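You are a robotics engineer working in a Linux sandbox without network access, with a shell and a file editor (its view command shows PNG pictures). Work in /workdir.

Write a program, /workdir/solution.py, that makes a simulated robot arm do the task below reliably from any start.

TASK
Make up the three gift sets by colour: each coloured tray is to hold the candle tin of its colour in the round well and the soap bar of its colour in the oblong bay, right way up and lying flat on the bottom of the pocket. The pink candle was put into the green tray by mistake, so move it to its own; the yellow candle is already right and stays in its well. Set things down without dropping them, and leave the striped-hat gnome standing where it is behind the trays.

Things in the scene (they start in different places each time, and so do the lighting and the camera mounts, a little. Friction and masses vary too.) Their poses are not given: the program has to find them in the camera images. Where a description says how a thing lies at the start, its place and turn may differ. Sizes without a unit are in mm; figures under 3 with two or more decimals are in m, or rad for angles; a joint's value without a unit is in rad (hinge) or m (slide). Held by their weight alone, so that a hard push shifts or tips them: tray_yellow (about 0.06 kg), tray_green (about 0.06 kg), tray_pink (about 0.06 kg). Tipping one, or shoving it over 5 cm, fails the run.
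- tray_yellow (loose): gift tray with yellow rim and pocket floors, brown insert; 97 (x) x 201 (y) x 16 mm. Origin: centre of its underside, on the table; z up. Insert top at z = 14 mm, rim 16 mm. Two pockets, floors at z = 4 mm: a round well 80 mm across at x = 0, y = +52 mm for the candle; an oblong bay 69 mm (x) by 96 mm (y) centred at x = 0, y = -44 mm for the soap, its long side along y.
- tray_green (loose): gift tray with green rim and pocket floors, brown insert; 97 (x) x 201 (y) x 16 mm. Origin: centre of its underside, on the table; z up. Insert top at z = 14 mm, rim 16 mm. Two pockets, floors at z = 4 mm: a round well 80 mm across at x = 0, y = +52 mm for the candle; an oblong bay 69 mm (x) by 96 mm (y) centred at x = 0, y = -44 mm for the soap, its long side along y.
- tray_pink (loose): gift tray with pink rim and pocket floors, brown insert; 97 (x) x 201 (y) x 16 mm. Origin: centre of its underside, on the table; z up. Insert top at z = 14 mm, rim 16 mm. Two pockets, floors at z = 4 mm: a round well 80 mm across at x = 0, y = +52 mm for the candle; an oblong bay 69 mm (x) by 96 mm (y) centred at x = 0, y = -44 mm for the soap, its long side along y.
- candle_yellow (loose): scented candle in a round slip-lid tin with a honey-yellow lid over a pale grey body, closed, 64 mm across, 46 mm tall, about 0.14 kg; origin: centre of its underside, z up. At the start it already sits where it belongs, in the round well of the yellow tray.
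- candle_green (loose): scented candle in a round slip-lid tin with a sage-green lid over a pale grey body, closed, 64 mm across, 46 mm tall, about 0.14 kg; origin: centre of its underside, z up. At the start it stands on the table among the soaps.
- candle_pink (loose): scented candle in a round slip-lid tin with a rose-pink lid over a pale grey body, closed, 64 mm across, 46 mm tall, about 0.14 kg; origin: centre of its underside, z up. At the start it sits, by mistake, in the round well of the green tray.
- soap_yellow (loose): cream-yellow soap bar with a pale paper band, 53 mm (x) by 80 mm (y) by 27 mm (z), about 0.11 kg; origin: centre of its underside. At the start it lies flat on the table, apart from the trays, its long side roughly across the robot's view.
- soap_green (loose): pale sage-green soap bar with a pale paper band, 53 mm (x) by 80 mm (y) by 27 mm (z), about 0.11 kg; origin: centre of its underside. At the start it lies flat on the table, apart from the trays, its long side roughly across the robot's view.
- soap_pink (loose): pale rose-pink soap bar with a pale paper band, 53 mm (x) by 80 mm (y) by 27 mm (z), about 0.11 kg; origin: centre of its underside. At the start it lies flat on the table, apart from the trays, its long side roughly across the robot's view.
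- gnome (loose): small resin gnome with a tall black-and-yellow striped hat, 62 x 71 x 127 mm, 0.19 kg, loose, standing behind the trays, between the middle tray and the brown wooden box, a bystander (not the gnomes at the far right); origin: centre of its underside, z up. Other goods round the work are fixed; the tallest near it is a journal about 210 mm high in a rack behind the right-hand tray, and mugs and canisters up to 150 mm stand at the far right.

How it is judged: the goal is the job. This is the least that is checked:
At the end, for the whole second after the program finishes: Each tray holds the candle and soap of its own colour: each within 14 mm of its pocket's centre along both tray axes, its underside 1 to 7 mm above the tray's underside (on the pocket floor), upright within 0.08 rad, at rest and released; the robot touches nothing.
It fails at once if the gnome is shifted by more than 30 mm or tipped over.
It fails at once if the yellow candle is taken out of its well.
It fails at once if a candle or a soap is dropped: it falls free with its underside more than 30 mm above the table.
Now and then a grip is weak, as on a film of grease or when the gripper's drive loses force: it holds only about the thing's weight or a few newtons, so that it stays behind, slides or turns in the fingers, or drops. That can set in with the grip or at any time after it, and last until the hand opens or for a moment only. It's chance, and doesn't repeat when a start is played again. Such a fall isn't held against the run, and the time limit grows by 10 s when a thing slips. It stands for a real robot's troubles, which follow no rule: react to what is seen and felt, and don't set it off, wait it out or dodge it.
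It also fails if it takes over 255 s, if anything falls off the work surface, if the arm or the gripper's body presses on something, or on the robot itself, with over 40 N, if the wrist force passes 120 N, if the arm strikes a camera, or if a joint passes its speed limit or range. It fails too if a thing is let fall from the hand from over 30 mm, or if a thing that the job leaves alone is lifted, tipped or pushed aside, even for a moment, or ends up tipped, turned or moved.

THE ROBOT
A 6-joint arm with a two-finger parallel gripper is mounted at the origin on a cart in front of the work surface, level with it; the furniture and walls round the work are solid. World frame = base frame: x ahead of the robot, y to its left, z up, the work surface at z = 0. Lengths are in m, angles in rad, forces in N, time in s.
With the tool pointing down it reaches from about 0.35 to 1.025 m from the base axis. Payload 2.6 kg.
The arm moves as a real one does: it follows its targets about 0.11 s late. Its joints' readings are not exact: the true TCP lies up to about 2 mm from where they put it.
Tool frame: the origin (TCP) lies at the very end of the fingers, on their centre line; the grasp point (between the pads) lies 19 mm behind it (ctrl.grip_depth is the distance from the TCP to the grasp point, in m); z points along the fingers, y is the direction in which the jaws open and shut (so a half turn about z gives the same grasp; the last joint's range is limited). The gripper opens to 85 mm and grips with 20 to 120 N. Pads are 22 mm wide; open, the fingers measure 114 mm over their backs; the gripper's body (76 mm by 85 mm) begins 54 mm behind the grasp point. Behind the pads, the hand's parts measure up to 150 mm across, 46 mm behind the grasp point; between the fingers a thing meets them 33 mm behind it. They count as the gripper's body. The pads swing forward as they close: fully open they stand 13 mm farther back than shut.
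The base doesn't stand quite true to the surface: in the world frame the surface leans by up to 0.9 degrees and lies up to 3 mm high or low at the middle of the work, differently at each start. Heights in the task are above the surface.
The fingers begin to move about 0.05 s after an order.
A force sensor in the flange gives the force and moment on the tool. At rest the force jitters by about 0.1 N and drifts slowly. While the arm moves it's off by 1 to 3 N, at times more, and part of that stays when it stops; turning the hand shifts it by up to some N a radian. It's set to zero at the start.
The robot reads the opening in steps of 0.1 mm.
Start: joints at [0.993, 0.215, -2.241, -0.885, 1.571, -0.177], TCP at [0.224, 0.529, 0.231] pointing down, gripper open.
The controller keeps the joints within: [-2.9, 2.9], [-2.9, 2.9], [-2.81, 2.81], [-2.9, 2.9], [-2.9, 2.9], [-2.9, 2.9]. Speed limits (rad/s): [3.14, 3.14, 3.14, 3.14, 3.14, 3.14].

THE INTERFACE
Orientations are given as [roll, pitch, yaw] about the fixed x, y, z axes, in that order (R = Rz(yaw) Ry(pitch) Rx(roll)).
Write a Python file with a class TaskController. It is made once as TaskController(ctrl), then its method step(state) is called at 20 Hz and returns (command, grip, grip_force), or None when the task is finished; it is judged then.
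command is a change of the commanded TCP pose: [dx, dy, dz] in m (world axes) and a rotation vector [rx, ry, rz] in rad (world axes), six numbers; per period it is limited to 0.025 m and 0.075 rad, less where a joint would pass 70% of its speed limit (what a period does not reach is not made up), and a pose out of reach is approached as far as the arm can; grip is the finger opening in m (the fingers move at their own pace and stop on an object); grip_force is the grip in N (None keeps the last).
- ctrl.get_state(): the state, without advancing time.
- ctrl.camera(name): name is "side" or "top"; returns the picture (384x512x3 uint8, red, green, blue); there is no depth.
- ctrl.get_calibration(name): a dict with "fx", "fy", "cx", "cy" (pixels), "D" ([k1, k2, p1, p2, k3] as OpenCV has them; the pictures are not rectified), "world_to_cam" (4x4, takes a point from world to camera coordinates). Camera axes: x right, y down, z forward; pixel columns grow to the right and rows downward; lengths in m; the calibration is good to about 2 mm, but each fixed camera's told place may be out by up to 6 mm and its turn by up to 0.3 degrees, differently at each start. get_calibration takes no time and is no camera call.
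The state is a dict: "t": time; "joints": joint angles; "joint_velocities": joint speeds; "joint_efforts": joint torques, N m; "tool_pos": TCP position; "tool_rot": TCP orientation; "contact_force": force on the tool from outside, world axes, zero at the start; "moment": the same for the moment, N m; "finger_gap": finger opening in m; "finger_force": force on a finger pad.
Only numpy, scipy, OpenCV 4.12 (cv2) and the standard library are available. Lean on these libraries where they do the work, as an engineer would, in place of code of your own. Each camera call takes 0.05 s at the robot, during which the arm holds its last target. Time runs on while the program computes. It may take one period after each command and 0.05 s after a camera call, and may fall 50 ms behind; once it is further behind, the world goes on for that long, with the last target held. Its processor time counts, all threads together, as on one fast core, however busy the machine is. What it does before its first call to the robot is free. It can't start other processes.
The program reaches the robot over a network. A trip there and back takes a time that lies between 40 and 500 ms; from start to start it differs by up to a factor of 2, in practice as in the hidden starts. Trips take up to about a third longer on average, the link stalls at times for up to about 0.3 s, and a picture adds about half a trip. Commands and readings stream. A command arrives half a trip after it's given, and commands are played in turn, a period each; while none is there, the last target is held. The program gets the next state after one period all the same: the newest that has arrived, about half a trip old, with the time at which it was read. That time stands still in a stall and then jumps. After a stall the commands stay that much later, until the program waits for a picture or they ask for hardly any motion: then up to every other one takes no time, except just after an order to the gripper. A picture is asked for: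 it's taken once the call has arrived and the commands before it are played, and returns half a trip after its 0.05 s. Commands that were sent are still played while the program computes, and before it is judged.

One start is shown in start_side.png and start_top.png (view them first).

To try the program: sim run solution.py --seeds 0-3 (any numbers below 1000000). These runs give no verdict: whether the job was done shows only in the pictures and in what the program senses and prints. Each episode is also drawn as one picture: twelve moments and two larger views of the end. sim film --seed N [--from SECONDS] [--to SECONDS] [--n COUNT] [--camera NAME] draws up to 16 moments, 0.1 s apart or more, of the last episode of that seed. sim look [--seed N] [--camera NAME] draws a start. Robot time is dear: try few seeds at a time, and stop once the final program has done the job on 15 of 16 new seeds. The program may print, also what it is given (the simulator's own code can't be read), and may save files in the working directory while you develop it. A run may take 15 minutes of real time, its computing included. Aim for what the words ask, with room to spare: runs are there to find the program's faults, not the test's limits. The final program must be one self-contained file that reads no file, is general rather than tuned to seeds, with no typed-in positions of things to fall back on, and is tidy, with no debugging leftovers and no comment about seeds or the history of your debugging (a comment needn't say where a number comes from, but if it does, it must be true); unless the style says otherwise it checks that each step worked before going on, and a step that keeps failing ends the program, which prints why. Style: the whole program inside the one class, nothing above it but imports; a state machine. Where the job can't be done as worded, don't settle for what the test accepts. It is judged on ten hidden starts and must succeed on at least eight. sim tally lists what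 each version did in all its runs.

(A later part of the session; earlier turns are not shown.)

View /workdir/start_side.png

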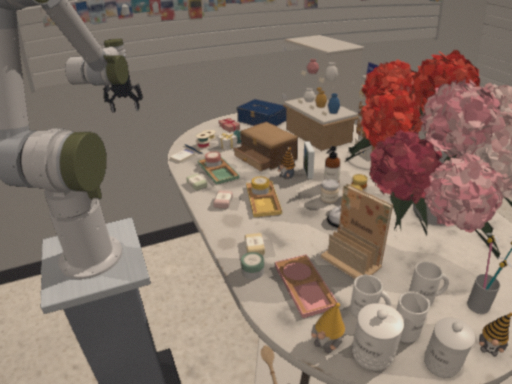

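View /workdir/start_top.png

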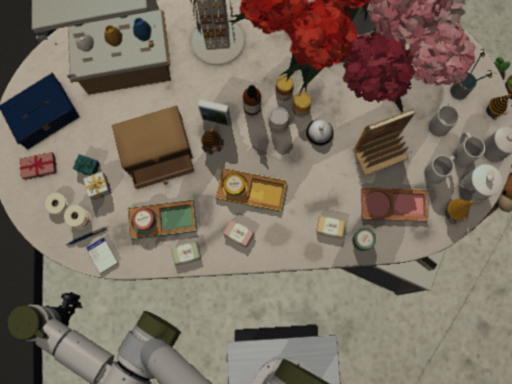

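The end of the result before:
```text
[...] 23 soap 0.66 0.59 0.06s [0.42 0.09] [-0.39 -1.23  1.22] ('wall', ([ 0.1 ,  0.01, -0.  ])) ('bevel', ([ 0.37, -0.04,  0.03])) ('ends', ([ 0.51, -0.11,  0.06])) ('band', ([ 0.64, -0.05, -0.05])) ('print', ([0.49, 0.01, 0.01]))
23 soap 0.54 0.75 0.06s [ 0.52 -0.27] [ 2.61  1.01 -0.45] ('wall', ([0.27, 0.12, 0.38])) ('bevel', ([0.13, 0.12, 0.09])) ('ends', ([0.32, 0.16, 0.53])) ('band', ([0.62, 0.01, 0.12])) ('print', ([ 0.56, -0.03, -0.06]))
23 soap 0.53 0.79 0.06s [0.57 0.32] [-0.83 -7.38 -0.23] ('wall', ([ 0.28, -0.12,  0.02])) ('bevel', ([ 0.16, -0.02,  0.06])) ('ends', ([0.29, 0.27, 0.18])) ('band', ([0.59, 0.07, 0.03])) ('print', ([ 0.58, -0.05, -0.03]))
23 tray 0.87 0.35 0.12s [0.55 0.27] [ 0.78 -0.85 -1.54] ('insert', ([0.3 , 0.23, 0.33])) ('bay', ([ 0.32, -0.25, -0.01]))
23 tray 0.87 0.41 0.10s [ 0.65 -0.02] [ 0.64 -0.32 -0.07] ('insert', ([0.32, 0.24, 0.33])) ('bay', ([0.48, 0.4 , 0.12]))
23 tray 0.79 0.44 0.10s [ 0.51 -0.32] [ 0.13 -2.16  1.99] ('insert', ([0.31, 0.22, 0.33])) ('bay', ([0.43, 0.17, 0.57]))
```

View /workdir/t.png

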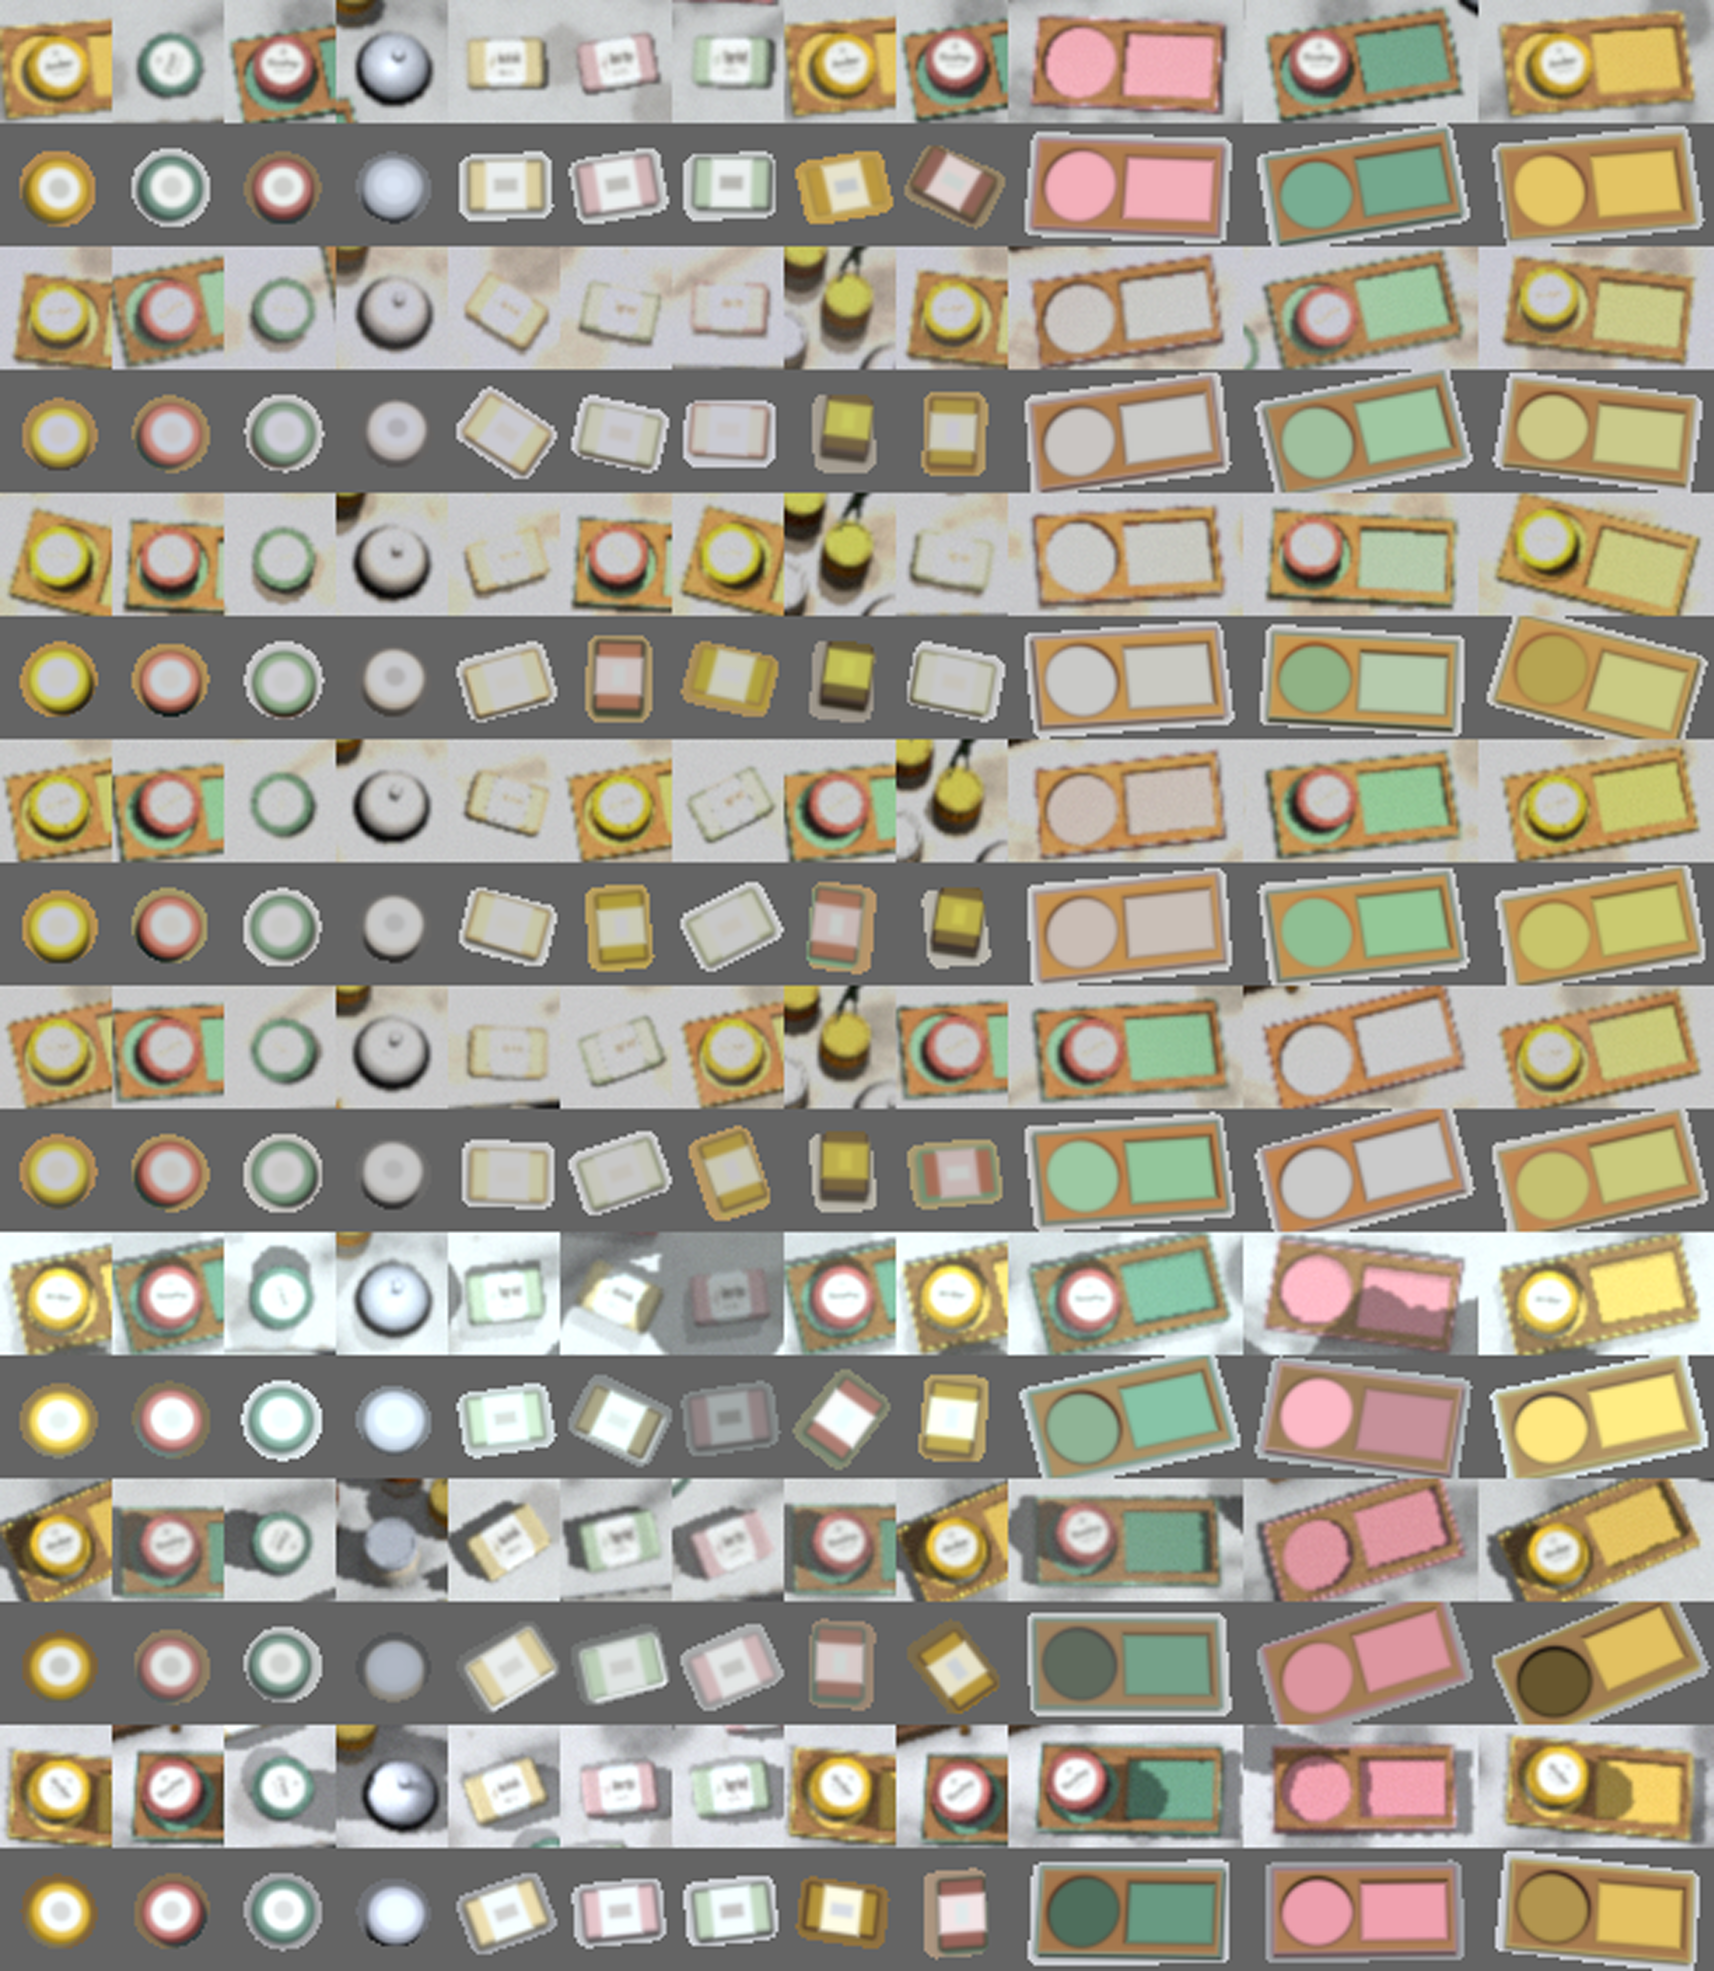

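```bash
cd /workdir; cat > solution.py <<'E'
import cv2
import numpy as np
from scipy.ndimage import gaussian_filter
from scipy.optimize import least_squares, linear_sum_assignment
from scipy.spatial.transform import Rotation
from scipy.special import expit


class TaskController:
    """Makes up three gift sets: each tray gets the candle and the soap of its colour.

    survey -> feel_trays -> centre_candle -> inspect -> pick -> carry -> place -> inspect ...

    Each state is a generator that yields one arm command per period and returns the name of
    the next state. A grip that misses or slips leads to inspect, which finds the thing again.
    A thing is named (kind, colour); its pose is (x, y, yaw) as the top camera sees it.
    """

    class Failure(Exception):
        """A step cannot be done; the message says why."""

    # ---- The task ----
    # The pink candle leaves the green well before the green candle goes in.
    JOBS = [("candle", "pink"), ("candle", "green"),
            ("soap", "yellow"), ("soap", "green"), ("soap", "pink")]
    HEIGHT = {"tray": 0.016, "soap": 0.027, "candle": 0.046}
    WIDTH = {"soap": 0.053, "candle": 0.064}
    RADIUS = {"soap": 0.048, "candle": 0.032}
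    POCKET_Y = {"soap": -0.044, "candle": 0.052}
    POCKET_FLOOR = 0.004
    POCKET_PLAY = 0.008
    MAX_TRIES = 5

    # ---- The robot ----
    PERIOD = 0.05
    OPEN = 0.085
    GRIP_FORCE = 40.0
    TIP_HEIGHT = {"soap": 0.014, "candle": 0.029}   # fingertips above a held thing's underside
    TRAVEL_Z = 0.23
    TOUCH_FORCE = 3.0
    STIFFNESS = 12000.0     # N/m, hand against the table
    SENSOR_TO_TCP = 0.21
    WRIST_OFFSET = 0.10     # the tool lies this far to the left of the arm's plane
    LAST_JOINT_LIMIT = 2.7

    # ---- Vision ----
    CELL = 0.002
    AREA = ((0.32, 0.84), (-0.52, 0.52))
    MIDDLE = np.array([0.55, 0.0])
    # Chroma as (red - green, yellow - blue).
    HUES = {"yellow": (0.1, 0.5), "green": (-0.2, 0.05), "pink": (0.3, 0.1)}
    MIN_SCORE = {"tray": 0.55, "soap": 0.33, "candle": 0.6}
    # A shape is a rounded box in mm: (centre y, half x, half y, corner radius).
    # The edges seen from above, outline first.
    EDGES = {"tray": [(0, 48.5, 100.5, 1), (52, 40, 40, 40), (-44, 34.5, 48, 1)],
             "soap": [(0, 26, 39.5, 5), (0, 26, 21, 0)],
             "candle": [(0, 32, 32, 32), (0, 22, 22, 22)]}
    # Faces of one colour each, in painting order: (name, shape, heights, sunk). A raised face
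    # shows where a ray meets the shape at any of the heights, a sunk one where at all of them.
    FACES = {"tray": [("wall", (0, 48.5, 100.5, 1), (0, 5, 10, 16), False),
                      ("rim", (0, 48.5, 100.5, 1), (16,), False),
                      ("insert", (0, 46.5, 98.5, 1), (15,), False),
                      ("well wall", (52, 40, 40, 40), (14,), False),
                      ("well", (52, 40, 40, 40), (4, 14), True),
                      ("bay wall", (-44, 34.5, 48, 1), (14,), False),
                      ("colour", (-44, 34.5, 48, 1), (4, 14), True)],
             "soap": [("wall", (0, 26.5, 40, 5), (3, 10, 17, 24), False),
                      ("bevel", (0, 26.5, 40, 5), (24,), False),
                      ("colour", (0, 23.5, 37, 3), (27,), False),
                      ("label", (0, 25.5, 21, 0), (26,), False),
                      ("print", (0, 7, 12, 3), (27,), False)],
             "candle": [("wall", (0, 31, 31, 31), (0, 10, 20, 30), False),
                        ("skirt", (0, 32, 32, 32), (30, 36, 43), False),
                        ("colour", (0, 30, 30, 30), (45,), False),
                        ("label", (0, 22, 22, 22), (46,), False),
                        ("print", (0, 11, 11, 11), (46,), False)]}

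    def __init__(self, ctrl):
        cv2.setNumThreads(1)
        self.ctrl = ctrl
        self.templates = {kind: self._make_templates(kind) for kind in self.EDGES}
        self._set_up_camera(ctrl.get_calibration("top"))

        self.state = None           # newest robot state
        self.forces = []            # the last few force and moment readings
        self.position = None        # commanded TCP position
        self.rotation = None        # commanded TCP orientation
        self.opening = self.OPEN
        self.park = None            # (x, y, z, yaw) from which the arm hides nothing

        self.tones = None           # newest picture
        self.poses = {}
        self.gnome = None
        self.touches = []           # (row, value, sigma) for the table plane
        self.plane = np.zeros(3)
        self.sightings = []         # (row, value, sigma) for the camera's error
        self.camera_error = np.zeros(4)

        self.job = None             # the thing being handled
        self.goal = None            # (x, y, yaw) of the hand over the job's pocket
        self.released = None        # (pose, jaw axes) of the job, if it was let go on purpose
        self.on_floor = set()       # things that were felt to reach their pocket's floor
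        self.tries = dict.fromkeys(self.JOBS, 0)
        self.machine = self._run()

    def step(self, state):
        self.state = state
        self.forces = self.forces[-3:] + [np.r_[state["contact_force"], state["moment"]]]
        command = next(self.machine, None)
        return None if command is None else (command, self.opening, self.GRIP_FORCE)

    def _run(self):
        states = {"survey": self._survey, "feel_trays": self._feel_trays,
                  "centre_candle": self._centre_candle, "inspect": self._inspect,
                  "pick": self._pick, "carry": self._carry, "place": self._place}
        name = "survey"
        try:
            while name != "done":
                name = yield from states[name]()
            self._say("all three gift sets are made up")
        except self.Failure as failure:
            self._say(f"stopping in state {name}: {failure}")
            if self.park is not None:
                yield from self._move([self._above(self.TRAVEL_Z)], 0.15)
                yield from self._settle()

    def _say(self, text):
        print(f"[{self.state['t']:5.1f} s] {text}")

    # ================================ States ================================

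    def _survey(self):
        """Find everything while the arm is still out of the way."""
        for _ in range(3):
            self._take_picture()
            if self._find_all():
                break
        else:
            raise self.Failure("cannot find three trays, three candles and three soaps")
        yield from self._wait(4)
        self._adopt_measured_pose()
        self.park = self._above(self.position[2])
        return "feel_trays"

    def _feel_trays(self):
        """Touch the floor of each empty bay to learn how the table lies."""
        self.opening = 0.0
        bays = sorted((self._pocket(("soap", colour)) for colour in self.HUES), key=lambda p: -p[1])
        for bay, doubt in zip(bays, (0.011, 0.008, 0.006)):
            floor = self._table(bay) + self.POCKET_FLOOR
            # The shut jaws are longest along the jaw axis, so that lies along the bay.
            yaw = self._choose_yaw([(bay, bay[2] + np.pi / 2)])
            yield from self._travel(bay, floor + doubt, yaw, 0.10)
            height = yield from self._creep(floor - 0.014, 0.0015)
            if height is None:
                raise self.Failure("felt no floor in a tray")
            self.touches.append((np.r_[1, bay[:2] - self.MIDDLE], height - self.POCKET_FLOOR, 0.0005))
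            self.plane = self._estimate(self.touches, [0.003, 0.009, 0.009])
        return "centre_candle"

    def _centre_candle(self):
        """Squeeze the green candle from two directions, which centres it under the hand.

        Where the camera then sees it gives the camera's error."""
        self.job = ("candle", "green")
        pose = self.poses[self.job]
        self.opening = self.OPEN
        z = self._grip_z(self.job)
        yaw = self._choose_yaw([(pose, 0.0)])
        yield from self._travel(pose, z + 0.018, yaw, 0.10)
        axes = []
        for turn in (0.0, -np.sign(yaw) * np.pi / 2):
            yield from self._move([np.r_[self.position[:2], z + 0.018, yaw + turn]], 0.1)
            for _ in range(self.MAX_TRIES):
                if (yield from self._straddle(z)) and (yield from self._close()):
                    break
                yield from self._open(self.OPEN)
            else:
                raise self.Failure("cannot get the fingers round the green candle")
            axes.append(self._jaw_axis())
            self.released = (np.r_[self.state["tool_pos"][:2], 0.0], axes)
            yield from self._open(self.OPEN)
            yield from self._move([self._above(z + 0.018)], 0.1)
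        return "inspect"

    def _inspect(self):
        """Park, see where everything lies, and choose what is still to be done."""
        yield from self._travel(self.park, self.park[2], self.park[3], self.TRAVEL_Z, open_hand=True)
        before = self.tones
        for _ in range(3):
            self._take_picture()
            missing = self._find_again(before)
            if missing is None:
                break
        else:
            raise self.Failure(f"cannot see the {missing[1]} {missing[0]} lying right way up")
        if self.released is not None:
            self._learn_camera_error()
        self.released = None

        waiting = [name for name in self.JOBS if not self._seated(name)]
        if not waiting:
            return "done"
        ready = [name for name in waiting if not self._pocket_blocked(name)]
        if not ready:
            raise self.Failure("the remaining things block each other's pockets")
        self.job = ready[0]
        self.tries[self.job] += 1
        if self.tries[self.job] > self.MAX_TRIES:
            raise self.Failure(f"the {self._title()} is not in its pocket after {self.MAX_TRIES} tries")
        self._say(f"moving the {self._title()}, try {self.tries[self.job]}")
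        return "pick"

    def _pick(self):
        """Grip the thing across its width."""
        kind = self.job[0]
        source, pocket = self._to_arm(self.poses[self.job]), self._to_arm(self._pocket(self.job))
        if kind == "candle":
            source[2], pocket[2] = self._free_direction(source), self._free_direction(pocket)
        turn = self._wrap(pocket[2] - source[2])
        yaw = self._choose_yaw([(source, source[2]), (pocket, source[2] + turn)])
        self.goal = np.r_[pocket[:2], yaw + turn]
        self.on_floor.discard(self.job)

        z = self._grip_z(self.job)
        if self._support(kind, self.poses[self.job]) > self.POCKET_FLOOR:
            # It lies askew on a tray, so its height has to be felt.
            self.opening = 0.0
            top = self._table(source) + self.HEIGHT[kind]
            yield from self._travel(source, top + 0.022, yaw, self.TRAVEL_Z)
            height = yield from self._creep(top - 0.004, 0.0015)
            if height is None:
                self._say(f"the {self._title()} is not where it was seen")
                return "inspect"
            z = height - self.HEIGHT[kind] + self._tcp_above_underside(kind)
            yield from self._move([self._above(height + 0.008)], 0.1)
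            yield from self._open(self.OPEN)
            yield from self._move([self._above(z + 0.014)], 0.1)
        else:
            yield from self._travel(source, z + 0.014, yaw, self.TRAVEL_Z)

        for _ in range(2):
            if (yield from self._straddle(z)) and (yield from self._close()):
                return "carry"
            yield from self._open(self.OPEN)
        self._say(f"no firm grip on the {self._title()}")
        return "inspect"

    def _carry(self):
        """Carry the thing low, round the others where there is room, to above its pocket."""
        kind = self.job[0]
        start = self._above(self.position[2])
        via, share, clearance = self._plan_route(start[:2], self.goal[:2])
        level = clearance + self._tcp_above_underside(kind)
        lift = np.r_[start[:2], max(self._table(start) + level, start[2] + 0.015), start[3]]
        middle = np.r_[via, self._table(via) + level, start[3] + share * (self.goal[2] - start[3])]
        end = np.r_[self.goal[:2], self._table(self.goal) + level, self.goal[2]]
        for points, speed in (([lift], 0.08), ([middle, end], 0.2)):
            yield from self._move(points, speed, self._holding)
            yield from self._settle()
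            if not self._holding():
                return self._slipped()
        return "place"

    def _place(self):
        """Lower the thing until it is felt to rest, then let go."""
        kind = self.job[0]
        seat = self._table(self.goal) + self.POCKET_FLOOR + self._tcp_above_underside(kind)
        # The thing may have slid down by as much as the pads overlap it.
        overlap = self.HEIGHT[kind] - self.TIP_HEIGHT[kind]
        yield from self._move([self._above(seat + overlap)], 0.08)
        height = yield from self._creep(seat - 0.0035, 0.0012, brisk_until=seat + 0.003)
        if not self._holding():
            return self._slipped()
        if height is None:
            self._say(f"felt no floor under the {self._title()}")
        elif height > seat + 0.005:
            self._say(f"the {self._title()} came to rest {1000 * (height - seat):.0f} mm early")
        else:
            self.on_floor.add(self.job)
        self.released = (np.r_[self.goal[:2], self._wrap(self.goal[2] - np.pi / 2)], [self._jaw_axis()])
        yield from self._open(self.WIDTH[kind] + 0.014)
        return "inspect"

    def _slipped(self):
        self._say(f"the {self._title()} slipped from the fingers")
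        return "inspect"

    def _title(self):
        return f"{self.job[1]} {self.job[0]}"

    # ================================ Motion ================================

    def _command(self, position, rotation):
        """The command that takes the commanded pose to the given one."""
        command = np.r_[position - self.position, (rotation * self.rotation.inv()).as_rotvec()]
        self.position, self.rotation = np.array(position), rotation
        return command

    def _adopt_measured_pose(self):
        self.position = np.array(self.state["tool_pos"])
        self.rotation = Rotation.from_euler("xyz", self.state["tool_rot"])

    def _above(self, z):
        """The commanded (x, y, z, yaw) at another height."""
        return np.r_[self.position[:2], z, self.rotation.as_euler("xyz")[2]]

    def _jaw_axis(self):
        return self.rotation.apply([0, 1, 0])[:2]

    @staticmethod
    def _wait(periods):
        for _ in range(periods):
            yield np.zeros(6)

    def _move(self, points, speed, go_on=lambda: True):
        """Go through (x, y, z, yaw) points with the hand pointing down, rounding the corners."""
        points = np.array([self._above(self.position[2])] + list(points))
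        legs = np.diff(points, axis=0)
        times = np.r_[0, np.cumsum(np.maximum(np.linalg.norm(legs[:, :3], axis=1) / speed,
                                              np.abs(legs[:, 3]) / 1.0) + 1e-6)]
        window = np.hanning(11)[1:-1]
        ticks = np.arange(1 - len(window), times[-1] / self.PERIOD + len(window)) * self.PERIOD
        path = np.column_stack([np.convolve(np.interp(ticks, times, column), window / window.sum(), "valid")
                                for column in points.T])
        radius = np.linalg.norm(path[:, :2], axis=1, keepdims=True)
        path[:, :2] *= np.maximum(radius, min(0.44, radius[0, 0], radius[-1, 0])) / radius
        for point in path:
            if not go_on():
                return
            yield self._command(point[:3], Rotation.from_euler("xyz", [np.pi, 0, point[3]]))

    def _travel(self, xy, z, yaw, level, open_hand=False):
        """With nothing held: go up, across at the given level, and down to a new place."""
        if open_hand:
            yield from self._move([self._above(self.position[2] + 0.03)], 0.15)
            self.opening = self.OPEN
        start = self._above(max(level, self.position[2]))
        yield from self._move([start, np.r_[xy[:2], start[2], yaw], np.r_[xy[:2], z, yaw]], 0.35)
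        yield from self._settle()

    def _settle(self):
        """Wait until the readings show the arm at rest on its target."""
        target = self._above(self.position[2])
        for _ in range(3):
            for _ in range(45):
                if (np.linalg.norm(self.state["tool_pos"] - self.position) < 0.001
                        and np.abs(self.state["joint_velocities"]).max() < 0.02):
                    return
                yield np.zeros(6)
            self._adopt_measured_pose()
            yield from self._move([target], 0.1)
        raise self.Failure("the arm does not reach its target")

    def _creep(self, lowest, lead, brisk_until=np.inf):
        """Go down until something is felt; return the height of the touch, or None at `lowest`.

        The command never leads the newest reading by more than `lead` (2.5 times that above
        `brisk_until`), which bounds the force however late the readings are."""
        yield from self._settle()
        yield from self._wait(3)
        rest = np.mean(self.forces, axis=0)
        for _ in range(400):
            z = self.state["tool_pos"][2]
            self.load = self.forces[-1] - rest
            if self.load[2] > self.TOUCH_FORCE:
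                height = z + self.load[2] / self.STIFFNESS
                yield self._command(np.r_[self.position[:2], height], self.rotation)
                return height
            if z < lowest + 0.0005:
                return None
            limit = min(z - lead, max(z - 2.5 * lead, brisk_until))
            z = min(self.position[2], max(self.position[2] - 0.0004, limit, lowest))
            yield self._command(np.r_[self.position[:2], z], self.rotation)
        raise self.Failure("the arm does not go down")

    def _straddle(self, z):
        """Lower the open fingers round a thing; if one lands on it, step aside and try again."""
        for _ in range(3):
            height = yield from self._creep(z, 0.003)
            if height is None:
                return True
            moment = self.load[3:] - np.cross([0, 0, -self.SENSOR_TO_TCP], self.load[:3])
            side = np.sign(np.dot([-moment[1], moment[0]], self._jaw_axis()))
            self._say(f"a finger landed on the {self._title()}")
            clear = self._above(height + 0.006)
            yield from self._move([clear], 0.05)
            yield from self._move([clear + np.r_[0.008 * side * self._jaw_axis(), 0, 0]], 0.05)
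        return False

    def _close(self):
        """Shut the fingers; tell whether they hold the job firmly."""
        self.opening = 0.0
        firm = 0
        for _ in range(50):
            yield np.zeros(6)
            firm = firm + 1 if self.state["finger_force"] > self.GRIP_FORCE / 2 else 0
            if firm == 4 or self.state["finger_gap"] < 0.02:
                break
        return firm == 4 and abs(self.state["finger_gap"] - self.WIDTH[self.job[0]]) < 0.005

    def _open(self, opening):
        self.opening = opening
        for _ in range(60):
            yield np.zeros(6)
            if self.state["finger_gap"] > opening - 0.003:
                return
        raise self.Failure("the fingers do not open")

    def _holding(self):
        return self.state["finger_gap"] > self.WIDTH[self.job[0]] - 0.012

    # =============================== Planning ===============================

    @staticmethod
    def _wrap(angle):
        """The equivalent angle within a quarter turn of zero."""
        return (angle + np.pi / 2) % np.pi - np.pi / 2

    @staticmethod
    def _estimate(measurements, spread):
        """Linear least squares over (row, value, sigma), with a zero-mean prior."""
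        rows, values, sigmas = (np.array(column) for column in zip(*measurements))
        matrix = np.vstack([rows / sigmas[:, None], np.diag(1 / np.array(spread))])
        return np.linalg.lstsq(matrix, np.r_[values / sigmas, np.zeros(len(spread))], rcond=None)[0]

    def _table(self, xy):
        return self.plane @ np.r_[1, xy[:2] - self.MIDDLE]

    def _error_rows(self, xy):
        """How a shift, a turn and a scale error of the camera move a point in x and y."""
        x, y = xy[:2] - self.MIDDLE
        return np.array([[1, 0, -y, x], [0, 1, x, y]])

    def _to_arm(self, pose):
        return pose - np.r_[self._error_rows(pose) @ self.camera_error, self.camera_error[2]]

    def _learn_camera_error(self):
        """A thing that was let go lies centred between the jaws: compare with where it is seen."""
        (expected, axes), seen = self.released, self.poses[self.job]
        surprise = max(abs(axis @ (self._to_arm(seen) - expected)[:2]) for axis in axes)
        if not self.sightings or (surprise < 0.005 and self.job in self.on_floor):
            sigma = 0.001 if self.job[0] == "candle" else 0.002
            self.sightings += [(axis @ self._error_rows(seen), axis @ (seen - expected)[:2], sigma)
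                               for axis in axes]
            self.camera_error = self._estimate(self.sightings, [0.01, 0.01, 0.003, 0.003])

    def _pocket(self, name, colour=None):
        """The pose of the pocket for a thing, in the tray of its own or of the given colour."""
        x, y, yaw = self.poses["tray", colour or name[1]]
        offset = self.POCKET_Y[name[0]]
        return np.array([x - offset * np.sin(yaw), y + offset * np.cos(yaw), yaw])

    def _off_centre(self, kind, pose, pocket):
        """How much of a pocket's play a thing uses up."""
        offset = self._local(pose[:2], pocket)
        if kind == "candle":
            return np.linalg.norm(offset)
        return np.max(np.abs(offset) + np.abs(np.sin(pose[2] - pocket[2])) * [0.035, 0.022])

    def _seated(self, name):
        """Well inside its pocket, or just inside and felt to have reached the floor."""
        limit = self.POCKET_PLAY + (0.001 if name in self.on_floor else -0.002)
        return self._off_centre(name[0], self.poses[name], self._pocket(name)) < limit

    def _outline(self, kind, pose):
        """Points round the edge of a candle or a soap."""
        angles = np.linspace(0, 2 * np.pi, 24, endpoint=False)
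        points = self.RADIUS[kind] * np.c_[np.cos(angles), np.sin(angles)]
        half = np.array(self.EDGES[kind][0][1:3]) / 1000
        return pose[:2] + self._local(np.clip(points, -half, half), [0, 0, -pose[2]])

    def _distance_to(self, name, xy):
        return self._distance(self._local(xy, self.poses[name]), self.EDGES[name[0]][0])

    def _pocket_blocked(self, name):
        outline = self._outline(name[0], self._pocket(name))
        return any(self._distance_to(other, outline).min() < 0.003
                   for other in self.JOBS if other != name)

    def _support(self, kind, pose):
        """About how high a thing's underside lies: on the table, in a pocket, or askew on a tray."""
        if kind == "tray":
            return 0.0
        for colour in self.HUES:
            if self._off_centre(kind, pose, self._pocket((kind, colour))) < self.POCKET_PLAY + 0.001:
                return self.POCKET_FLOOR
            if self._distance_to(("tray", colour), self._outline(kind, pose)).min() < -0.002:
                return 0.010
        return 0.0

    def _tcp_above_underside(self, kind):
        """The pads swing back as the fingers part, by 13 mm when fully open."""
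        swing = 0.013 * ((self.WIDTH[kind] - 0.01) / (self.OPEN - 0.01)) ** 2
        return self.TIP_HEIGHT[kind] - swing

    def _grip_z(self, name):
        pose = self.poses[name]
        return self._table(pose) + self._support(name[0], pose) + self._tcp_above_underside(name[0])

    def _choose_yaw(self, stops):
        """The hand's yaw at the first of some (place, jaw direction) stops.

        Of the two that fit, the nearer one that keeps the last joint in range at every stop."""
        def cost(yaw):
            worst = max(abs(np.arctan2(xy[1], xy[0]) - np.arcsin(self.WRIST_OFFSET / np.hypot(*xy[:2]))
                            - (yaw + direction - stops[0][1])) for xy, direction in stops)
            widest = max(abs(yaw + direction - stops[0][1]) for _, direction in stops)
            return abs(yaw - self._above(0)[3]) + 100 * max(0, max(worst, widest) - self.LAST_JOINT_LIMIT)
        return min(stops[0][1] + np.pi / 2 + np.pi * np.arange(-2, 2), key=cost)

    def _free_direction(self, xy):
        """The jaw direction, near straight ahead, that keeps the fingers clear round a candle."""
        def cost(direction):
            ends = np.outer([-1, 1], [np.cos(direction), np.sin(direction)])
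            knuckles = np.linalg.norm(xy[:2] + 0.07 * ends - self.gnome, axis=1).min()
            fingers = min(self._distance_to(name, xy[:2] + 0.05 * ends).min()
                          for name in self.poses if name[0] != "tray" and name != self.job)
            return max(0, 0.09 - knuckles) + 2 * max(0, 0.025 - fingers) + 0.01 * abs(direction)
        return min(np.radians(np.arange(-60, 61, 10)), key=cost)

    def _plan_route(self, start, goal):
        """Choose a two-leg route: (its corner, the first leg's share, the underside's height).

        It keeps off the other things where it can, so that a slip does little harm, and away
        from the gnome, the goods behind the trays and the table's front edge."""
        xs = np.linspace(min(start[0], goal[0], 0.44), max(start[0], goal[0]), 12)
        ys = np.linspace(min(start[1], goal[1]) - 0.05, max(start[1], goal[1]) + 0.05, 20)
        vias = np.vstack([(start + goal) / 2, np.dstack(np.meshgrid(xs, ys)).reshape(-1, 2)])
        points = np.concatenate([np.linspace(start, vias, 30, axis=1),
                                 np.linspace(vias, goal, 30, axis=1)], axis=1)
        steps = np.linalg.norm(np.diff(points, axis=1, prepend=points[:, :1]), axis=2)

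        pockets = np.array(sorted((self._pocket((kind, colour)) for kind in self.POCKET_Y
                                   for colour in self.HUES), key=lambda pocket: pocket[1]))
        behind = points[..., 0] - np.interp(points[..., 1], pockets[:, 1], pockets[:, 0])
        near_gnome = 0.14 - np.linalg.norm(points - self.gnome, axis=2)
        toll = 1 + 200 * (np.maximum(behind, 0) + np.maximum(near_gnome, 0))
        tops = np.full(len(vias), self.HEIGHT["tray"])
        for name, pose in self.poses.items():
            if name != self.job:
                gap = self._distance_to(name, points) - self.RADIUS[self.job[0]]
                toll += (0.5 if name[0] == "tray" else 4) * expit((0.012 - gap) / 0.004)
                top = self.HEIGHT[name[0]] + self._support(name[0], pose)
                tops = np.maximum(tops, np.where(gap.min(axis=1) < 0.01, top, 0))
        best = np.argmin((toll * steps).sum(axis=1) + 3 * tops)
        share = steps[best, :30].sum() / max(steps[best].sum(), 1e-6)
        return vias[best], share, tops[best] + 0.02

    # ================================ Vision ================================

    def _set_up_camera(self, calibration):
        """Each pixel's ray, and for each kind a map onto a grid in the plane of its top."""
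        matrix = np.array([[calibration["fx"], 0, calibration["cx"]],
                           [0, calibration["fy"], calibration["cy"]], [0, 0, 1]])
        distortion, to_camera = np.array(calibration["D"]), np.array(calibration["world_to_cam"])
        to_world = np.linalg.inv(to_camera)
        self.eye = to_world[:3, 3]
        pixels = np.dstack(np.meshgrid(np.arange(512.0), np.arange(384.0)))
        ideal = cv2.undistortPoints(pixels.reshape(-1, 1, 2), matrix, distortion)[:, 0]
        rays = np.c_[ideal, np.ones(len(ideal))] @ to_world[:3, :3].T
        self.rays = (rays[:, :2] / -rays[:, 2:]).reshape(pixels.shape)      # run per unit of drop
        self.grid = np.dstack(np.meshgrid(*(np.arange(*span, self.CELL) for span in self.AREA), indexing="ij"))
        self.maps = {}
        for kind, height in self.HEIGHT.items():
            points = np.dstack([self.grid, np.full(self.grid.shape[:2], height)]).reshape(-1, 3)
            seen = cv2.projectPoints(points, cv2.Rodrigues(to_camera[:3, :3])[0], to_camera[:3, 3],
                                     matrix, distortion)[0]
            self.maps[kind] = seen.reshape(self.grid.shape).astype(np.float32)

    def _take_picture(self):
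        """Keep the top view as (brightness, red - green, yellow - blue), relative to the table."""
        picture = self.ctrl.camera("top").astype(np.float32)
        table = np.median(self._flatten(picture, "tray")[25:150], axis=(0, 1))
        red, green, blue = cv2.split(picture / table)
        self.tones = np.dstack([(red + green + blue) / 6, red - green, (red + green) / 2 - blue])

    def _flatten(self, image, kind):
        return cv2.remap(image, self.maps[kind], None, cv2.INTER_CUBIC)

    @staticmethod
    def _local(xy, pose):
        cos, sin = np.cos(pose[2]), np.sin(pose[2])
        return (xy - pose[:2]) @ np.array([[cos, -sin], [sin, cos]])

    @staticmethod
    def _distance(local, shape):
        """Signed distance from a shape's edge, negative inside."""
        y, half_x, half_y, radius = np.array(shape) / 1000
        u = np.abs(local[..., 0]) - half_x + radius
        v = np.abs(local[..., 1] - y) - half_y + radius
        return np.hypot(np.maximum(u, 0), np.maximum(v, 0)) + np.minimum(np.maximum(u, v), 0) - radius

    @staticmethod
    def _edge_field(image, faint):
        """Edge direction as a double-angle vector, near unit length for edges above `faint`."""
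        gx, gy = (cv2.Sobel(image, cv2.CV_32F, *order, scale=1 / 8) for order in ((1, 0), (0, 1)))
        tensor = np.dstack([(gx * gx - gy * gy).sum(2), 2 * (gx * gy).sum(2), (gx * gx + gy * gy).sum(2)])
        tensor = cv2.GaussianBlur(tensor, None, 0.7)
        return tensor[..., :2] / (tensor[..., 2:] + faint ** 2)

    def _make_templates(self, kind):
        """(yaw, edge field) for each yaw at which a kind is looked for."""
        half = int(np.hypot(*self.EDGES[kind][0][1:3]) / 1000 / self.CELL) + 3
        span = np.arange(-half, half + 1) * self.CELL
        xy = np.dstack(np.meshgrid(span, span, indexing="ij"))
        templates = []
        for yaw in np.radians({"tray": range(-48, 49, 4), "soap": range(-90, 90, 6), "candle": [0]}[kind]):
            local = self._local(xy, [0, 0, yaw])
            drawing = np.dstack([expit(self._distance(local, edge) / 0.001) for edge in self.EDGES[kind]])
            field = self._edge_field(drawing.astype(np.float32), 0.3)
            templates.append((yaw, field / np.linalg.norm(field, axis=2).sum()))
        return templates

    def _search(self, kind, centres, edges=True, count=1):
        """The best template matches as (pose, score), given where centres and edges may lie."""
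        field = self._edge_field(self._flatten(self.tones, kind), 0.015) * np.atleast_3d(edges)
        yaws, templates = zip(*self.templates[kind])
        half = len(templates[0]) // 2
        left, top, width, height = cv2.boundingRect(centres.astype(np.uint8))
        if width == 0:
            return []
        field = np.pad(field, ((half, half), (half, half), (0, 0)))
        field = field[top:top + height + 2 * half, left:left + width + 2 * half].astype(np.float32)
        scores = np.array([cv2.matchTemplate(field, template, cv2.TM_CCORR) for template in templates])
        window = np.s_[top:top + height, left:left + width]
        best, grid = scores.max(axis=0) * centres[window], self.grid[window]
        matches = []
        while len(matches) < count and best.max() > self.MIN_SCORE[kind]:
            i, j = np.unravel_index(best.argmax(), best.shape)
            matches.append((np.r_[grid[i, j], yaws[scores[:, i, j].argmax()]], best[i, j]))
            best[np.linalg.norm(grid - grid[i, j], axis=2) < 0.05] = 0
        return matches

    def _cover(self, kind, pose, base, rays):
        """For each ray, the shares of the background and of each face of a thing."""
        origin, run = self._local(self.eye[:2], pose), self._local(rays, [0, 0, pose[2]])
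        cover = np.ones((len(rays), len(self.FACES[kind]) + 1))
        for k, (_, shape, heights, sunk) in enumerate(self.FACES[kind], 1):
            distances = [self._distance(origin + run * (self.eye[2] - base - z / 1000), shape) for z in heights]
            cover[:, k] = expit(-(np.max if sunk else np.min)(distances, axis=0) / 0.0013)
            cover[:, :k] *= 1 - cover[:, k:k + 1]
        return cover

    def _fit(self, kind, pose, others, support=0.0):
        """Refine a pose by drawing the thing and comparing; return it and the faces' colours.

        Of `others`, given as (kind, pose, support), trays are background and the rest is cut out."""
        base = self._table(pose) + support
        landing = self.eye[:2] + self.rays * (self.eye[2] - base - self.HEIGHT[kind])
        near = np.abs(landing - pose[:2]).max(axis=2) < 0.13
        near[near] = self._distance(self._local(landing[near], pose), self.EDGES[kind][0]) < 0.009
        rays, tones = self.rays[near], self.tones[near]
        visible, background = np.ones(len(rays), bool), np.ones((len(rays), 1))
        for other, other_pose, other_support in others:
            if np.linalg.norm(other_pose[:2] - pose[:2]) < 0.18:
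                cover = self._cover(other, other_pose, self._table(other_pose) + other_support, rays)
                if other == "tray":
                    background = np.c_[background * cover[:, :1], cover[:, 1:]]
                else:
                    visible &= cover[:, 0] > 0.9
        if visible.mean() < 0.3:
            visible[:] = True
        rays, tones, background = rays[visible], tones[visible], background[visible]
        free = 2 if kind == "candle" else 3

        def compare(x, weights):
            cover = self._cover(kind, np.r_[x, pose[free:]], base, rays)
            shares = np.c_[cover[:, 1:], cover[:, :1] * background]
            weighted = shares * weights ** 2
            colours = np.linalg.solve(weighted.T @ shares + 1e-3 * np.eye(shares.shape[1]), weighted.T @ tones)
            return tones - shares @ colours, colours

        x, weights = pose[:free], np.ones((len(rays), 1))
        for _ in range(3):
            x = least_squares(lambda x: (compare(x, weights)[0] * weights).ravel(), x,
                              x_scale=[0.002, 0.002, 0.04][:free], max_nfev=4).x
            errors, colours = compare(x, weights)
            errors = np.linalg.norm(errors, axis=1, keepdims=True)
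            weights = 1 / np.hypot(1, errors / (2.5 * np.median(errors)))
        return np.r_[x, pose[free:]], dict(zip((face[0] for face in self.FACES[kind]), colours))

    def _others(self, name=None):
        return [(other[0], pose, self._support(other[0], pose))
                for other, pose in self.poses.items() if other != name]

    @staticmethod
    def _looks_like(kind, faces):
        """A candle has a coloured lid round a white label; a soap is pale with a white band."""
        label, colour = faces["label"], faces["colour"]
        tint = np.linalg.norm(colour[1:] - label[1:])
        if kind == "candle":
            return tint > 0.07 and label[0] > 1.1 * colour[0]
        return label[0] > 0.3 and colour[0] > 0.55 * label[0] and np.linalg.norm(label[1:]) < 0.25

    def _find_all(self):
        """Find the nine things and tell their colours apart; False if one is missing."""
        self.poses = {}
        anywhere = np.ones(self.grid.shape[:2], bool)
        trays = self._search("tray", anywhere, count=3)
        if len(trays) < 3:
            return False
        # The loose things lie no farther back than the trays.
        line = np.array(sorted((pose for pose, _ in trays), key=lambda pose: pose[1]))
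        allowed = self.grid[..., 0] < np.interp(self.grid[..., 1], line[:, 1], line[:, 0]) + 0.05
        allowed &= (self.grid[..., 1] > line[0, 1] - 0.1) & (self.grid[..., 1] < line[2, 1] + 0.1)
        candles = self._search("candle", allowed, count=5)
        for kind in ("tray", "candle", "soap"):
            if kind == "soap":
                for name in self.poses:
                    allowed &= self._distance_to(name, self.grid) > 0.02
            matches = {"tray": trays, "candle": candles}.get(kind) or self._search(kind, allowed, count=6)
            found = []
            for pose, _ in matches:
                if kind == "tray":
                    others = [("candle", candle, self.POCKET_FLOOR) for candle, _ in candles[:3]]
                    found.append(self._fit(kind, pose, others))
                elif len(found) < 3:
                    pose, faces = self._fit(kind, pose, self._others(), self._support(kind, pose))
                    if self._looks_like(kind, faces):
                        found.append((pose, faces))
            if len(found) < 3:
                return False
            chroma = np.array([(faces["colour"] + faces.get("bevel", 0))[1:] for _, faces in found])
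            _, order = linear_sum_assignment(np.array(list(self.HUES.values())) @ chroma.T, maximize=True)
            for colour, k in zip(self.HUES, order):
                self.poses[kind, colour] = found[k][0]
        self.gnome = self._find_gnome(line[1])
        return True

    def _find_gnome(self, middle_tray):
        """The gnome's hat is the small dark orange blob to the left of the middle tray."""
        flat = self._flatten(self.tones, "candle")
        hat = ((flat[..., 0] < 0.22) & (flat[..., 2] > 0.5 * flat[..., 0])).astype(float)
        blob = gaussian_filter(hat, 0.015 / self.CELL) - 1.5 * gaussian_filter(hat, 0.035 / self.CELL)
        offset = self.grid - middle_tray[:2]
        blob[(offset[..., 0] < -0.08) | (offset[..., 1] < 0.02) | (offset[..., 1] > 0.32)] = -1
        return self.grid[np.unravel_index(blob.argmax(), blob.shape)]

    def _find_again(self, before):
        """Update all poses from what has changed in the picture; return a thing that is missing."""
        difference = np.linalg.norm(cv2.GaussianBlur(self.tones - before, None, 0.8), axis=2)
        changed = cv2.dilate((difference > 0.04).astype(np.uint8), np.ones((3, 3)))
        if self.released is not None:
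            expected = self.released[0]
            self.poses[self.job] = 2 * expected - self._to_arm(expected)
        for name in sorted(self.poses, key=lambda name: (name != self.job, name[0] != "tray")):
            kind, pose = name[0], self.poses[name]
            moved = self._flatten(changed, kind) > 0
            own = self._distance_to(name, self.grid)
            lost = name == self.job and self.released is None
            if name == self.job or moved[np.abs(own) < 0.004].mean() > 0.4:
                centres = np.linalg.norm(self.grid - pose[:2], axis=2) < (2.0 if lost else 0.03)
                edges = moved | (own < 0.005)
                if kind != "tray":
                    for other in self.poses:
                        if other[0] != "tray" and other != name:
                            centres &= self._distance_to(other, self.grid) > 0.01
                matches = self._search(kind, centres, edges)
                if not matches:
                    return name
                pose = matches[0][0]
            pose, faces = self._fit(kind, pose, self._others(name), self._support(kind, pose))
            if kind != "tray" and not self._looks_like(kind, faces):
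                return name
            self.poses[name] = pose
        return None
E
cat > t3.py <<'E'
from solution import *
import pickle,time,sys
from multiprocessing import Pool
np.set_printoptions(precision=2,suppress=True,linewidth=220)
L=pickle.load(open('looks.pk','rb'))
class C:
    def __init__(s,im,cal): s.im,s.cal=im,cal
    def get_calibration(s,n): return s.cal
    def camera(s,n): return s.im
def one(s):
    t=time.time();c=TaskController(C(*L[s]));t0=time.time()-t
    sc=[];o=c._search
    def S(*a,**k):
        r=o(*a,**k);sc.append(np.array([x[1] for x in r]));return r
    c._search=S
    t=time.time();c._take_picture();ok=c._find_all();t=time.time()-t
    if not ok: print(s,'FAIL',sc);return
    P=c.poses
    oc=[c._off_centre('candle',P['candle',a],c._pocket(('candle',b)))*1e3 for a,b in(('yellow','yellow'),('pink','green'))]
    # finger room round soaps
    room=9
    for col in c.HUES:
        p=P['soap',col];pts=p[:2]+c._local(np.array([[x,y] for x in(-.0265,.0265) for y in(-.011,0,.011)]),[0,0,-p[2]])
        room=min(room,*[c._distance_to(n,pts).min() for n in P if n!=('soap',col)])
    gd=min(np.linalg.norm(c.gnome-c._pocket(('candle',k))[:2]) for k in c.HUES)
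    print(s,'%.1f %.1f'%(t0,t),sc[-1],np.array(oc),'room %.0f'%(room*1e3),c.gnome,'%.3f'%gd,flush=True)
    im=cv2.remap(L[s][0],c.maps['soap'],None,cv2.INTER_CUBIC)[...,::-1].astype('f4');im=np.clip(im*190/np.median(im[25:150],axis=(0,1)),0,255).astype('u1')
    px=lambda p:(int((p[1]+.52)/.002),int((p[0]-.32)/.002))
    for (k,col),p in P.items(): cv2.circle(im,px(p),4,{'yellow':(0,220,255),'green':(0,160,0),'pink':(200,0,255)}[col],-1)
    cv2.circle(im,px(c.gnome),4,(255,255,0),-1)
    im=im[::-1,::-1].copy();cv2.putText(im,str(s),(3,250),0,.7,(0,0,0),2)
    return s,P,im
if __name__=='__main__':
    r=[x for x in Pool(4).map(one,list(L)) if x]
    pickle.dump(r,open('t3.pk','wb'))
E
export OMP_NUM_THREADS=1 OPENBLAS_NUM_THREADS=1; python3 t3.py | sort -n
```

```text
multiprocessing.pool.RemoteTraceback: 
"""
Traceback (most recent call last):
  File "/workdir/t3.py", line 16, in one
    t=time.time();c._take_picture();ok=c._find_all();t=time.time()-t
                                       ~~~~~~~~~~~^^
  File "/workdir/solution.py", line 719, in _find_all
    pose, faces = self._fit(kind, pose, self._others(), self._support(kind, pose))
                                                        ~~~~~~~~~~~~~^^^^^^^^^^^^
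  File "/workdir/solution.py", line 486, in _support
    if self._off_centre(kind, pose, self._pocket((kind, colour))) < self.POCKET_PLAY + 0.001:
       ~~~~~~~~~~~~~~~~^^^^^^^^^^^^^^^^^^^^^^^^^^^^^^^^^^^^^^^^^^
  File "/workdir/solution.py", line 459, in _off_centre
    return np.max(np.abs(offset) + np.abs(np.sin(pose[2] - pocket[2])) * [0.035, 0.022])
                                   ~~~~~~~~~~~~~~~~~~~~~~~~~~~~~~~~~~~~^~~~~~~~~~~~~~~~
TypeError: can't multiply sequence by non-int of type 'numpy.float64'
"""

The above exception was the direct cause of the following exception:

Traceback (most recent call last):
  File "/workdir/t3.py", line 34, in <module>
    r=[x for x in Pool(4).map(one,list(L)) if x]
                  ~~~~~~~~~~~^^^^^^^^^^^^^
TypeError: can't multiply sequence by non-int of type 'numpy.float64'
```

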